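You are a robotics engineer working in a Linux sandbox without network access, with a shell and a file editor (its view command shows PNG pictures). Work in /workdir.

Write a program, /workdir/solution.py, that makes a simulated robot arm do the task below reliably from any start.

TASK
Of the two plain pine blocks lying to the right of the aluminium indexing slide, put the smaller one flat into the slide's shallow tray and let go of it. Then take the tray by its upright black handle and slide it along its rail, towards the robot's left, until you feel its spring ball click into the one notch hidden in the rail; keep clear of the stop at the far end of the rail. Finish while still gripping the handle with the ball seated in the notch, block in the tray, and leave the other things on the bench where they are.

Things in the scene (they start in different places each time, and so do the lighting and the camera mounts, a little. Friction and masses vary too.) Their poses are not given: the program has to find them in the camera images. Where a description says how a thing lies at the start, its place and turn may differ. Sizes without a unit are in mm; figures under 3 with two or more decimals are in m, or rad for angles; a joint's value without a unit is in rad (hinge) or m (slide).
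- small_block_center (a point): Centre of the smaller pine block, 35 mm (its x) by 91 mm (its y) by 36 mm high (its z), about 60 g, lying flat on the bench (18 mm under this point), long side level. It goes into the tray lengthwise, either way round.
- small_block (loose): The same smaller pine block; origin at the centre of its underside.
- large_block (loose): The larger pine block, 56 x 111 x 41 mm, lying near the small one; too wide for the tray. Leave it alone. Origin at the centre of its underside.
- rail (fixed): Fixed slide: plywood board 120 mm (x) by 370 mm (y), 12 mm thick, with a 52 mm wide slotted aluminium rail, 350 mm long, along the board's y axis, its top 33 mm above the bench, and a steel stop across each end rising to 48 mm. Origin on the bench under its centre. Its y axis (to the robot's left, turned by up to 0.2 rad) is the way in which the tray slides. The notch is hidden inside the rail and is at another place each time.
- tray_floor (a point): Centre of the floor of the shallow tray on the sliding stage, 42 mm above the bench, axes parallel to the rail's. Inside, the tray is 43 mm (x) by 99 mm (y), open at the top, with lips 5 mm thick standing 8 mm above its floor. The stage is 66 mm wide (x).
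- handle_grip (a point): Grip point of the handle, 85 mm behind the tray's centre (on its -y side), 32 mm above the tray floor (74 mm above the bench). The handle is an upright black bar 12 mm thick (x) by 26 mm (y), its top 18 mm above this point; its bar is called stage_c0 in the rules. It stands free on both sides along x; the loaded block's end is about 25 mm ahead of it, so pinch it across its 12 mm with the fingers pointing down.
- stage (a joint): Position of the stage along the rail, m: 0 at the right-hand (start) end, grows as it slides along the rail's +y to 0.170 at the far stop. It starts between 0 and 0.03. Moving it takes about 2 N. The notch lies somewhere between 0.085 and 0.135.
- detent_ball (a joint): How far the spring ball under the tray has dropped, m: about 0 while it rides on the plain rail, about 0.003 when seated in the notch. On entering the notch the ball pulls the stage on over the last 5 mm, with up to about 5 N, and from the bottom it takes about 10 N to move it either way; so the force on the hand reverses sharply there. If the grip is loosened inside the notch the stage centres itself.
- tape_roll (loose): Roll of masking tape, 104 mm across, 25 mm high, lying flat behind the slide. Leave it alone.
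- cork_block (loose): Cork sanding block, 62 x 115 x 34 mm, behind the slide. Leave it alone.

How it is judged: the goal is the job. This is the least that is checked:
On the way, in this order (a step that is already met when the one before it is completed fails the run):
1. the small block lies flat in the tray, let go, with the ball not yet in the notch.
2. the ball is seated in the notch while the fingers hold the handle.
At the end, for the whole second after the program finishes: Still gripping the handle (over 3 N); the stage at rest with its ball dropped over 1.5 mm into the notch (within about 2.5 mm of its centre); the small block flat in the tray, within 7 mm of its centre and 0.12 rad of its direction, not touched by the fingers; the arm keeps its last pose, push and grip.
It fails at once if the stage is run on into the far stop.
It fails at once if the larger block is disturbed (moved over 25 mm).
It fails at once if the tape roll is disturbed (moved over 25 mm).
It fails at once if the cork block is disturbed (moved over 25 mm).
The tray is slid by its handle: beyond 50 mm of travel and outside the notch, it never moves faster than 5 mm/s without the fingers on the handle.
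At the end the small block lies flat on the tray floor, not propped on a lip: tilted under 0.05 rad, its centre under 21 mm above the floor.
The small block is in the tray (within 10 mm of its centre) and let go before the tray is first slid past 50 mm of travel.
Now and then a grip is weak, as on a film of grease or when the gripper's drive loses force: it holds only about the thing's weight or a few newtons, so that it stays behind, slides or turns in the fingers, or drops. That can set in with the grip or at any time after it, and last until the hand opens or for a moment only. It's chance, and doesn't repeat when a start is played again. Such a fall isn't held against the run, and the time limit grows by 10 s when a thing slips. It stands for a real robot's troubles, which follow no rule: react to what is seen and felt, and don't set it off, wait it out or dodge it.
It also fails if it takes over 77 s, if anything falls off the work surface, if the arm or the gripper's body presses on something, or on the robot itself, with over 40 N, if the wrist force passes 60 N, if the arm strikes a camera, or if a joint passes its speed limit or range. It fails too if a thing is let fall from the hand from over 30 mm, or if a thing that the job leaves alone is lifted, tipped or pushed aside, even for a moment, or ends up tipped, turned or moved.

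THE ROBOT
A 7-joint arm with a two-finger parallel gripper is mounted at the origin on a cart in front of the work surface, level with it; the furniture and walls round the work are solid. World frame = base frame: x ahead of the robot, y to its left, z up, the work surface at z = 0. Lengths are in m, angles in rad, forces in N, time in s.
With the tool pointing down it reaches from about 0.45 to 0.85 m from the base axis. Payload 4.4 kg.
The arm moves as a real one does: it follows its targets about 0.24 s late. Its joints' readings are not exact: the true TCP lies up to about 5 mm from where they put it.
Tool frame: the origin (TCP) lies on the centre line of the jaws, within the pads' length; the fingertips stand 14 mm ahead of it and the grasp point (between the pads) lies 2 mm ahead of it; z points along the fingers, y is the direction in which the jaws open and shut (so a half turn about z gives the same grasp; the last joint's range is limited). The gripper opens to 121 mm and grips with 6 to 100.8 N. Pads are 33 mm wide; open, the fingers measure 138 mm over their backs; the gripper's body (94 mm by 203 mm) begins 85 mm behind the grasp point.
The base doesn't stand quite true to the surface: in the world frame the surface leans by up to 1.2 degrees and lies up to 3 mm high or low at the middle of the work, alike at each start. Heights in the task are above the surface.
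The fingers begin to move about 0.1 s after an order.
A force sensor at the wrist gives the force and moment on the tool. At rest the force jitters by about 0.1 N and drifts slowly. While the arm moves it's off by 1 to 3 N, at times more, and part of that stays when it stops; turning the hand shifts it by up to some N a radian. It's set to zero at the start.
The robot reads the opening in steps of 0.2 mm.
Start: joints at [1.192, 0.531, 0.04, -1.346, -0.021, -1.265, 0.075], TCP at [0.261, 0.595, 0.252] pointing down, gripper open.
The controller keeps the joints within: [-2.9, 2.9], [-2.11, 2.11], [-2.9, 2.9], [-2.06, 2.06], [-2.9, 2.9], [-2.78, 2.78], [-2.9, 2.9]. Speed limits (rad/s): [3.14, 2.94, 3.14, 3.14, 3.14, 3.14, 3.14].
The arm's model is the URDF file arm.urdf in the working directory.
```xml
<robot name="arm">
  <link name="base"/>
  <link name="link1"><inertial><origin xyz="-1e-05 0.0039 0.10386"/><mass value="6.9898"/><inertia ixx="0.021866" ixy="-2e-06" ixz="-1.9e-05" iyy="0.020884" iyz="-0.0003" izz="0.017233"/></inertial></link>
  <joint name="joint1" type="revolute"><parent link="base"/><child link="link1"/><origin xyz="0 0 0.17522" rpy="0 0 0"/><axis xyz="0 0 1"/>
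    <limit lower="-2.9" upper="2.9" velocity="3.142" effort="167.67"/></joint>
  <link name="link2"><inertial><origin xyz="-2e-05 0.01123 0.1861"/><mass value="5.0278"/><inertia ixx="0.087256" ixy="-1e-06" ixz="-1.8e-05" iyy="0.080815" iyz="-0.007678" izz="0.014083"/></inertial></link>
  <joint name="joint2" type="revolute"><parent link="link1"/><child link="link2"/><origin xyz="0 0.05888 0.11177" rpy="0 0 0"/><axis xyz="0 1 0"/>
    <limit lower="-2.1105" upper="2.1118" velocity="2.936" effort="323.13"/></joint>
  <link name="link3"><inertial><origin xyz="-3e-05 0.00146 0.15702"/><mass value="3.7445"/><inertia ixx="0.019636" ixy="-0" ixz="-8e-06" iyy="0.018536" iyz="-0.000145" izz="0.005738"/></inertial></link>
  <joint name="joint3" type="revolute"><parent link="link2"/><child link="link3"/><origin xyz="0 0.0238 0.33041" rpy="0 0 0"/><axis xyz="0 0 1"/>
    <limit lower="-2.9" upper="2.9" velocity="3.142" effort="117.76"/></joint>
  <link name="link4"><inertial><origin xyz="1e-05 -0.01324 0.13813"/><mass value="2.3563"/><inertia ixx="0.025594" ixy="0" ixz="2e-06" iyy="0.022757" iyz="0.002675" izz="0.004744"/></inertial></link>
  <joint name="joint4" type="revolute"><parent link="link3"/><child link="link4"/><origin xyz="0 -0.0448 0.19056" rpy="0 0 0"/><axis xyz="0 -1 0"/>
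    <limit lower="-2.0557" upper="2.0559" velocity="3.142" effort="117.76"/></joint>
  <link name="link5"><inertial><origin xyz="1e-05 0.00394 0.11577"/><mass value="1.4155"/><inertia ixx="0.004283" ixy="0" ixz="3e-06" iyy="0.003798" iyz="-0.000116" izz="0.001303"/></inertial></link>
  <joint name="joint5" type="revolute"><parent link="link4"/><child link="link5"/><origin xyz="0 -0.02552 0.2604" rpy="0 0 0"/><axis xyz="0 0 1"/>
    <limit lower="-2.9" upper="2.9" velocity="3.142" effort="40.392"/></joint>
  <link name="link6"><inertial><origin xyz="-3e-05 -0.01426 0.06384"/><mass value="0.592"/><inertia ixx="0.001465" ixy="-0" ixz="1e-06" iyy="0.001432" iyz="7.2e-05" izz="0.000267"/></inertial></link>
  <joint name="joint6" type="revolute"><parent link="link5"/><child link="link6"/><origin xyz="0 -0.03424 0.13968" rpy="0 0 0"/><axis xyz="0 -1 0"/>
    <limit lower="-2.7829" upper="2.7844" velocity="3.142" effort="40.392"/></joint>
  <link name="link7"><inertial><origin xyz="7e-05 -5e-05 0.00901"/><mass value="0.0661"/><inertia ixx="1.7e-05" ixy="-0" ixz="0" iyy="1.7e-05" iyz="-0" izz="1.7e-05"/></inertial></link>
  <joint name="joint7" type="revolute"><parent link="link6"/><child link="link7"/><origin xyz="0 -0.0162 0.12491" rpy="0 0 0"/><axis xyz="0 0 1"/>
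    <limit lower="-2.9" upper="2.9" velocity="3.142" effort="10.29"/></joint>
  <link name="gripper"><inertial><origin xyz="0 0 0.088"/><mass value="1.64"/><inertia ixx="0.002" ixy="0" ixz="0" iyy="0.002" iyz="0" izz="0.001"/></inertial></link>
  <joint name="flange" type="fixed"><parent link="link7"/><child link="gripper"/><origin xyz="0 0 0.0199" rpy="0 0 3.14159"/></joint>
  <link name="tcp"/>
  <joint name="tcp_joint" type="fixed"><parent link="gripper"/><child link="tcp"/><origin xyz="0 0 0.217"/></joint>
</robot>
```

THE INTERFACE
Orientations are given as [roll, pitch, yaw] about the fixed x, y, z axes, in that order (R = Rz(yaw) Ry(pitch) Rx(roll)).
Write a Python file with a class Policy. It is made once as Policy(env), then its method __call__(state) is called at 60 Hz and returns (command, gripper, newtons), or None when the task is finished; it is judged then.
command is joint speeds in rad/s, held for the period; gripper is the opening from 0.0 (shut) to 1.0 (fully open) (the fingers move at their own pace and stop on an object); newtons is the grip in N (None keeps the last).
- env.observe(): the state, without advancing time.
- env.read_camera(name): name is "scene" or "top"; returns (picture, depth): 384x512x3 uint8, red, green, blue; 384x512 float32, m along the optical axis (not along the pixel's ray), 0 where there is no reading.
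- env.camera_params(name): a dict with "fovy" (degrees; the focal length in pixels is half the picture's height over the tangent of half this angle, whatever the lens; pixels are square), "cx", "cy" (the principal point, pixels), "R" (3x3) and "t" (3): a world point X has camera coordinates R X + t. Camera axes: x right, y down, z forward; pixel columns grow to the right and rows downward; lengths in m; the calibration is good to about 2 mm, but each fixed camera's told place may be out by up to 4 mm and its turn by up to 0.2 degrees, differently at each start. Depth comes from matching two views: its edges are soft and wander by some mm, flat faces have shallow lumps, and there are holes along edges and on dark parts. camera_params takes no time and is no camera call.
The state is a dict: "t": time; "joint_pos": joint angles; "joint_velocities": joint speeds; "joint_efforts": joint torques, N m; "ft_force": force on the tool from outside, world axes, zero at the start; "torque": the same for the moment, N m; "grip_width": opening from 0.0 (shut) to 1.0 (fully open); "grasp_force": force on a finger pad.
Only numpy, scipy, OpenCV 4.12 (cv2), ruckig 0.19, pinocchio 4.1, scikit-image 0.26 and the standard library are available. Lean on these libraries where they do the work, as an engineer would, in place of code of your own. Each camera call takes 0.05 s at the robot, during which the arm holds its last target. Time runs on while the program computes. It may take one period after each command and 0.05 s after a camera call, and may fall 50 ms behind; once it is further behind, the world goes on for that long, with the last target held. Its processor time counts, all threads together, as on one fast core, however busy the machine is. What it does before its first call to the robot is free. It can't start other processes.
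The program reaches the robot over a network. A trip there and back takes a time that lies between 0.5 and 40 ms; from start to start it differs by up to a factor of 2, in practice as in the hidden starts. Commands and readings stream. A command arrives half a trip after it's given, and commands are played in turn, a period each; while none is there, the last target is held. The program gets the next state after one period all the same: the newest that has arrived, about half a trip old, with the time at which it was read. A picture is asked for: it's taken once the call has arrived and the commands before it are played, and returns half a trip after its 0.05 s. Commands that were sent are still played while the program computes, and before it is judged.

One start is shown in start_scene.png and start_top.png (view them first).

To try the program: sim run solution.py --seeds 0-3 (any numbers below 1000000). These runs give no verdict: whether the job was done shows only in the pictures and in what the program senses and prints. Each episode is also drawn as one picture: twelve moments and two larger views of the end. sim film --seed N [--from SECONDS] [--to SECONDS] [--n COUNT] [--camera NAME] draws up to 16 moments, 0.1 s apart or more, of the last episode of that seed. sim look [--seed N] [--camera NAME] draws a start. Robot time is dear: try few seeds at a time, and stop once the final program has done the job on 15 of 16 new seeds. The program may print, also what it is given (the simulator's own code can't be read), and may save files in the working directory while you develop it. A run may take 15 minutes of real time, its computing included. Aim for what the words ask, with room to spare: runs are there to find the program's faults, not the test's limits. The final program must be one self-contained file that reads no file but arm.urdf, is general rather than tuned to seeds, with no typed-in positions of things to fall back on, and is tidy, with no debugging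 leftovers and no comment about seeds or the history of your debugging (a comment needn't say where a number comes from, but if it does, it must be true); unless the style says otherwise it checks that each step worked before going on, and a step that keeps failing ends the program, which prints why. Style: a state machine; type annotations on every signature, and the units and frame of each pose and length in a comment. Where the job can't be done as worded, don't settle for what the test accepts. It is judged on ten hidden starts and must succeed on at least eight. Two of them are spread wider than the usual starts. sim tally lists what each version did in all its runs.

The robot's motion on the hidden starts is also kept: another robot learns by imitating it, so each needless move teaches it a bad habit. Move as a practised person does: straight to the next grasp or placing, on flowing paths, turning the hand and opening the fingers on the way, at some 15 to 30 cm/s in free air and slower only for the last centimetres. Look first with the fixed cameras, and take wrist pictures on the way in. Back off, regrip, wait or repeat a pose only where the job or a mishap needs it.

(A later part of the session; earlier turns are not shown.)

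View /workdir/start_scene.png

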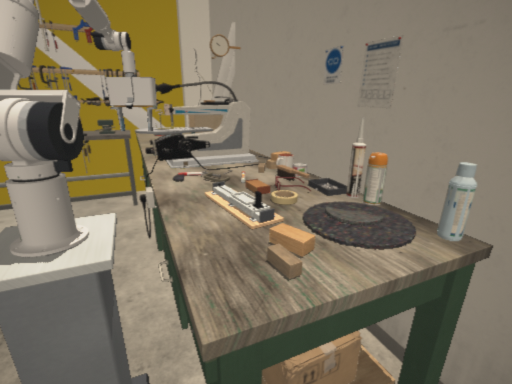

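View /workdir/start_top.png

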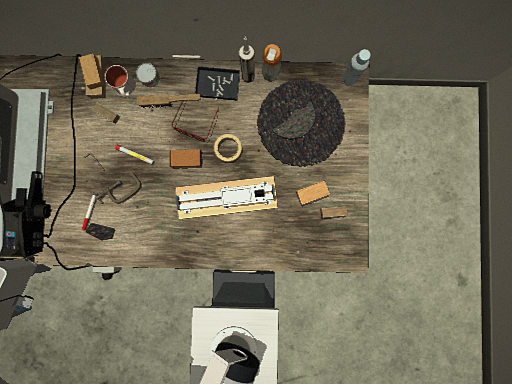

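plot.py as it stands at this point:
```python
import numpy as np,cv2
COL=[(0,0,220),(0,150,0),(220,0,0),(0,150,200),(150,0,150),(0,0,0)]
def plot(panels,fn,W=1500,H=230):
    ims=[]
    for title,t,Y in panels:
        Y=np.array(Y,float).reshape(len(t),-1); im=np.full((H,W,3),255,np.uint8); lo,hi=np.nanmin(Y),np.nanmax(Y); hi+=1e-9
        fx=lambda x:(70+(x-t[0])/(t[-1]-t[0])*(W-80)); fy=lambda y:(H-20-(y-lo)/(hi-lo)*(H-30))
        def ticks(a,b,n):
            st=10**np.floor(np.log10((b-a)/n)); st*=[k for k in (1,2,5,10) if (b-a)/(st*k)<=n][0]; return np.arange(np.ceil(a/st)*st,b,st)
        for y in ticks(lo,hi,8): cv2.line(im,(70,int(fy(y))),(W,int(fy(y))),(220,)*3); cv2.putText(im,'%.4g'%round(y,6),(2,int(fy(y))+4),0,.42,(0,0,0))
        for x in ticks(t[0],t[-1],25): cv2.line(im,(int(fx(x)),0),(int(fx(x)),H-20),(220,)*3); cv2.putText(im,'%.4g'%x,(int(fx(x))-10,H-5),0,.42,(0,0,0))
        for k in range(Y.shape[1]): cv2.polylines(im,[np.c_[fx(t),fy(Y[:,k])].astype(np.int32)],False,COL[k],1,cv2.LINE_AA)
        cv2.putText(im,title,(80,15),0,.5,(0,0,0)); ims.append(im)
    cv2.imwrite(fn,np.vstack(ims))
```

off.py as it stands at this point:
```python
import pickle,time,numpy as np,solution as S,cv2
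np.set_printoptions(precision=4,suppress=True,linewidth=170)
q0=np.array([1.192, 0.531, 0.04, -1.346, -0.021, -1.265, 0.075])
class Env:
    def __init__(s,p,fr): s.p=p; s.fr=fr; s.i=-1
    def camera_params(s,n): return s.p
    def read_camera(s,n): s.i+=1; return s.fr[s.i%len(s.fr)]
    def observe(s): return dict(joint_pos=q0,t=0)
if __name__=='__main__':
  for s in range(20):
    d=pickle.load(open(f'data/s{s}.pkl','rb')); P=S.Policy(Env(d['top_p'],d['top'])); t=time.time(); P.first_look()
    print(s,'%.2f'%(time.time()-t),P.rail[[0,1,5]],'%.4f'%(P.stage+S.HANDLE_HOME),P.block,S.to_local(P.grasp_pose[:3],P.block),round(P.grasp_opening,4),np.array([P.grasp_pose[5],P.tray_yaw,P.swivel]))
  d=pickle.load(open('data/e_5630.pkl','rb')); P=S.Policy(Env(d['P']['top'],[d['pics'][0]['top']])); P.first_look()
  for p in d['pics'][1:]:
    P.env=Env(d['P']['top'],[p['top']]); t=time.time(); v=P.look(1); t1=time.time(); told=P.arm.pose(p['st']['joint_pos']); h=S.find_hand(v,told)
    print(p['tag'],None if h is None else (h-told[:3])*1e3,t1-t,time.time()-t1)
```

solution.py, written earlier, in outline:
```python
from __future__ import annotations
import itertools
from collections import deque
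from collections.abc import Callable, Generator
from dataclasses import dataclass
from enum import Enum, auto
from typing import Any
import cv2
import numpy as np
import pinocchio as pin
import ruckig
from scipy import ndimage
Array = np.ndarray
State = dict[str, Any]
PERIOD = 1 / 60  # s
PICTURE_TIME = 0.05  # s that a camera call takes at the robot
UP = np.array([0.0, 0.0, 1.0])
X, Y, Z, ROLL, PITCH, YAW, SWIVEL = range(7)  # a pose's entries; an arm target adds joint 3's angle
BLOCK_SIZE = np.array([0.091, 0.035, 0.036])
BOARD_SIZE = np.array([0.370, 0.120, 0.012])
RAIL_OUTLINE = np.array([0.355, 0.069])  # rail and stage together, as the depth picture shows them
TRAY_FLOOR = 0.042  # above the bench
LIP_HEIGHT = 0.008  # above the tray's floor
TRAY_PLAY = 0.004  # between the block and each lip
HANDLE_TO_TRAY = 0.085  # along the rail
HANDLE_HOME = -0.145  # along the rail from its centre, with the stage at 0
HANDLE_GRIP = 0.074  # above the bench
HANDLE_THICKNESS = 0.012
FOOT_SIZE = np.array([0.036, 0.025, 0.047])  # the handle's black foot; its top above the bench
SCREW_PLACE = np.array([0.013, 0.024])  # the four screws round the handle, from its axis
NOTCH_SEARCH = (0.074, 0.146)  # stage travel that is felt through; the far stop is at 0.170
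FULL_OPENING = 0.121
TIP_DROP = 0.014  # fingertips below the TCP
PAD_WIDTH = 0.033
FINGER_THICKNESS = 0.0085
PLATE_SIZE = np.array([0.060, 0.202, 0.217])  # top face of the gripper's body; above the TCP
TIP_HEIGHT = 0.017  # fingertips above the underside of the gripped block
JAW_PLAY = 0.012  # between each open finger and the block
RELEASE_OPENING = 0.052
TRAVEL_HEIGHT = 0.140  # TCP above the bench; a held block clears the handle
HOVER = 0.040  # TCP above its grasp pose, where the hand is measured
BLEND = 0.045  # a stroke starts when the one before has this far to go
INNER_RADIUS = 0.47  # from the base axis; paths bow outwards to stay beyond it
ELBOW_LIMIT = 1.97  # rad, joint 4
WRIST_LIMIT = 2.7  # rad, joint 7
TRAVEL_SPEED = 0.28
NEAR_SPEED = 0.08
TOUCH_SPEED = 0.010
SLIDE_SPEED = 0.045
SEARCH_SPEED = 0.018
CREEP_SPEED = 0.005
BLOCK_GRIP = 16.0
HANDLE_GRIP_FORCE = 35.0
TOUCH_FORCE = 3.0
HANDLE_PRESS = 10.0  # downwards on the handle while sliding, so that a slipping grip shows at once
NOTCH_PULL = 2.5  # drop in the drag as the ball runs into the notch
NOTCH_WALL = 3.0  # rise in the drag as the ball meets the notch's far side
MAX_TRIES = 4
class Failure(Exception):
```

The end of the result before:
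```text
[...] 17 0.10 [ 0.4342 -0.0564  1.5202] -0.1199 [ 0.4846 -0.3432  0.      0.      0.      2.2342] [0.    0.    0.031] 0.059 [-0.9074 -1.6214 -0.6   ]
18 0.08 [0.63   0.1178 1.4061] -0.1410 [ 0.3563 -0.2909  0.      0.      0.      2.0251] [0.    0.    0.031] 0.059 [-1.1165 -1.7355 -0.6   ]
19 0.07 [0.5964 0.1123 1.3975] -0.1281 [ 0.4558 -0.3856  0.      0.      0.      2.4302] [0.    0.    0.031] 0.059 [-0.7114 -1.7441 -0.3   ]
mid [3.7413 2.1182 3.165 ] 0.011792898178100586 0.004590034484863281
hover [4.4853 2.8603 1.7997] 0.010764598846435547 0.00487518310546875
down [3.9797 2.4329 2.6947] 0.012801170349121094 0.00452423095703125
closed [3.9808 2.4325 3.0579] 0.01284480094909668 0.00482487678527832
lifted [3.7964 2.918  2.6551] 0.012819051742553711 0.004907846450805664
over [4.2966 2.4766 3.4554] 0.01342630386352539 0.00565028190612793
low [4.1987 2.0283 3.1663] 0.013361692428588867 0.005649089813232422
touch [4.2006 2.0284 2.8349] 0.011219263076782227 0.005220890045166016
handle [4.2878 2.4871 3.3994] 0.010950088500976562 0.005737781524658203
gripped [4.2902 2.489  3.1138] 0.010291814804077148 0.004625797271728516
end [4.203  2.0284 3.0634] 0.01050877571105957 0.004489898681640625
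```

```bash
cd /workdir; cat > dbg_tail.py <<'E'

import pickle, os, time
np.set_printoptions(precision=2, suppress=True, linewidth=170)
_P = Policy
class _Env:
    def __init__(s, env, owner): s.e=env; s.o=owner; s.pics=[]
    def observe(s): return s.e.observe()
    def camera_params(s, n): return s.e.camera_params(n)
    def read_camera(s, n):
        r=s.e.read_camera(n); s.pics.append((s.o.state, r)); return r
class Policy(_P):
    def __init__(s, env):
        super().__init__(_Env(env, s)); s.log=[]; s.ph=''
        for n in 'reach grasp carry place take_handle slide seat survey'.split(): s.wrap(n)
    def wrap(s, n):
        f=getattr(s,n)
        def g():
            s.ph=n; print('[%.1f %s]'%(s.state['t'],n), end=' ')
            return (yield from f())
        setattr(s,n,g)
    def measure_hand(s):
        c=super().measure_hand(); print('bias',s.bias*1e3, '' if c.any() else 'NONE'); return c
    def touch_down(s, lowest):
        r=yield from super().touch_down(lowest)
        print('hold',s.hold*1e3,'touch',r and ('%.1f'%((r[0]-lowest-.004)*1e3), r[1]*1e3)); return r
    def run(s):
        yield from super().run()
        print('t=%.1f end force'%s.state['t'], s.rail_force(), 'gf %.1f'%s.state['grasp_force'])
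        if AFTER:
            s.ph='after'; st=s.stage
            yield from s.open_fingers(.05)
            yield from s.follow(s.rise(.16),.02)
            a=make_pose(to_bench([.2,0,0],s.tray),s.tray_yaw); a[2]=.16
            yield from s.follow(s.move(a,.3)); v=s.look(3)
            s.stage=find_stage(v,s.rail,.17); b=find_block(v,find_blobs(v,s.ground),.025)
            print('AFTER stage %.4f vs %.4f'%(s.stage,st), None if b is None else (to_local(b[:3],s.tray)*1e3, b[3:5], lies_in_tray(b,s.tray)))
    def __call__(s, st):
        r=super().__call__(st)
        if r is None:
            fn='data/r_%d_%d.pkl'%(time.time(),os.getpid()); print('LOG',fn)
            pickle.dump(dict(log=s.log,pics=s.env.pics,p=s.env.camera_params('top'),rail=s.rail,B=s.arm.bench.homogeneous),open(fn,'wb'))
        else: s.log.append(dict(st,x=s.arm.target.copy(),xm=s.told,ph=s.ph,w=s.wrench()))
        return r
E
cat > go.sh <<'E'
#!/bin/bash
# usage: go.sh seeds after [extra file]
(cat solution.py; echo "AFTER=$2"; cat dbg_tail.py $3) > dbg.py
sim run dbg.py --seeds $1 | tee o.txt
awk '/^seed [0-9]+: /{s=$2; sub(":","",s)} /LOG data/{print "mv",$NF,"data/r" s ".pkl"}' o.txt | sh
E
chmod +x go.sh; ./go.sh 0-3 1
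cat > pl.py <<'E'
import pickle,sys
from plot import *
import solution as S
d=pickle.load(open(f'data/r{sys.argv[1]}.pkl','rb')); a,b=map(float,sys.argv[2:4]); R=S.rotation(d['rail'])
l=[x for x in d['log'] if a<x['t']<b]; g=lambda k:np.array([x[k] for x in l]); t=g('t'); xm=g('xm')
sp=np.linalg.norm(np.gradient(xm[:,:3],t,axis=0),axis=1)
plot([('F',t,g('w')[:,:3]),('T',t,g('w')[:,3:]),('width gf',t,np.c_[g('grip_width')*121,g('grasp_force')]),('speed',t,sp*1e3),('along',t,np.c_[((xm[:,:3]-d['rail'][:3])@R)[:,0],((g('x')[:,:3]-d['rail'][:3])@R)[:,0]]*1e3+145),('z',t,np.c_[xm[:,2],g('x')[:,2]]*1e3)],'pics/%s.png'%(sys.argv[4] if len(sys.argv)>4 else 'a'))
E
```

```text
seed 0: ran (21.96 s, 0.06 s of it while the program computed)
  peaks (forces smoothed over 0.04 s; joint_speed as a share of its limit): {'wrist_N': 21.67, 'joint_speed': 0.32}
  printed:
    [0.0 reach] bias [4.35 3.31 2.47] 
    [4.4 grasp] bias [4.35 3.31 2.95] 
    [5.6 carry] [7.8 place] bias [4.2  2.63 3.29] 
    hold [ -0.35   0.   -32.72] touch ('0.1', array([ 9.29, 19.21]))
    [10.5 take_handle] [12.0 slide] [16.9 seat] Done: the block is in the tray and the ball is in the notch at 0.130 m.
    t=18.0 end force [-0.29 -0.81  9.62] gf 35.1
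    AFTER stage 0.1301 vs 0.1301 (array([-2.31,  8.01, -1.76]), array([0.25, 0.02]), False)
    LOG data/r_1799214048_1525.pkl
seed 1: ran (21.3 s, 0.17 s of it while the program computed)
  peaks (forces smoothed over 0.04 s; joint_speed as a share of its limit): {'wrist_N': 32.08, 'joint_speed': 0.24}
  printed:
    [0.0 reach] bias [-0.42  5.2  -0.41] 
    [4.5 grasp] bias [-0.85  5.37 -0.99] 
    [5.7 carry] [8.4 place] bias [-0.93  5.83 -0.17] 
    hold [  0.06  -0.   -31.6 ] touch ('-0.6', array([-1.17,  5.24]))
    [11.2 take_handle] [12.8 slide] [16.1 seat] Done: the block is in the tray and the ball is in the notch at 0.107 m.
    t=17.2 end force [ 0.09 -1.62  1.74] gf 35.1
    AFTER stage 0.1069 vs 0.1072 (array([ 0.85,  0.67, -3.41]), array([ 0.06, -0.01]), True)
    LOG data/r_1799214048_1524.pkl
seed 2: ran (20.62 s, 0.1 s of it while the program computed)
  peaks (forces smoothed over 0.04 s; joint_speed as a share of its limit): {'wrist_N': 17.13, 'joint_speed': 0.52}
  printed:
    [0.0 reach] bias [4.38 3.02 5.27] 
    [4.0 grasp] bias [4.73 2.72 4.38] 
    [5.2 carry] [7.3 place] bias [3.73 2.39 6.46] 
    hold [ -0.86  -0.   -31.27] touch ('1.8', array([-22.64,   3.46]))
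    [9.8 take_handle] [11.3 slide] [15.5 seat] Done: the block is in the tray and the ball is in the notch at 0.122 m.
    t=16.6 end force [ 1.11 -0.74  5.19] gf 35.2
    AFTER stage 0.1210 vs 0.1215 (array([ 3.5 ,  7.95, -2.38]), array([ 0.24, -0.04]), False)
    LOG data/r_1799214051_1527.pkl
seed 3: ran (23.17 s, 0.15 s of it while the program computed)
  peaks (forces smoothed over 0.04 s; joint_speed as a share of its limit): {'wrist_N': 22.18, 'joint_speed': 0.35}
  printed:
    [0.0 reach] bias [ 3.33 -1.93  1.07] 
    [4.7 grasp] bias [ 2.66 -1.28 -0.18] 
    [6.0 carry] [8.9 place] bias [ 0.89 -0.53 -1.34] 
    hold [  0.53  -0.   -30.9 ] touch ('0.2', array([-12.83,  14.49]))
    [11.6 take_handle] [13.2 slide] [18.0 seat] Done: the block is in the tray and the ball is in the notch at 0.131 m.
    t=19.1 end force [ 0.9  -1.27  5.96] gf 35.1
    AFTER stage 0.1320 vs 0.1315 (array([-0.37,  3.5 , -1.61]), array([0.1 , 0.05]), True)
    LOG data/r_1799214051_1529.pkl
seed 0 drawn, picture: /workdir/pics/film_26_0.png
seed 1 drawn, picture: /workdir/pics/film_26_1.png
seed 2 drawn, picture: /workdir/pics/film_26_2.png
seed 3 drawn, picture: /workdir/pics/film_26_3.png
4 run
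```

```bash
cd /workdir; python3 pl.py 1 0 18 a; python3 pl.py 0 11.5 18 b; cat > v.py <<'E'
import pickle,numpy as np,cv2,solution as S,pinocchio as pin
from off import Env
rows=[]
for s in range(4):
    d=pickle.load(open(f'data/r{s}.pkl','rb')); v=S.View(Env(d['p'],[x[1] for x in d['pics'][-3:]]),3); v.rebase(pin.SE3(d['B']))
    a,b=np.mgrid[.06:-.06:-.0005,.19:-.1:-.0005]; X=S.to_bench(np.stack([b,a,a*0+.078],-1),d['rail']); uv=v.project(X)
    z=S.sample(v.cloud[...,2],uv)[...,0]
    rows.append(np.hstack([S.sample(v.picture,uv).astype(np.uint8)[...,::-1],cv2.applyColorMap(np.clip(np.nan_to_num(z-.03)/.06*255,0,255).astype(np.uint8),cv2.COLORMAP_TURBO)]))
cv2.imwrite('pics/c.png',np.vstack(rows))
E
python3 v.py
```

View /workdir/pics/c.png

View /workdir/pics/film_26_0.png

View /workdir/pics/a.png

View /workdir/pics/b.png

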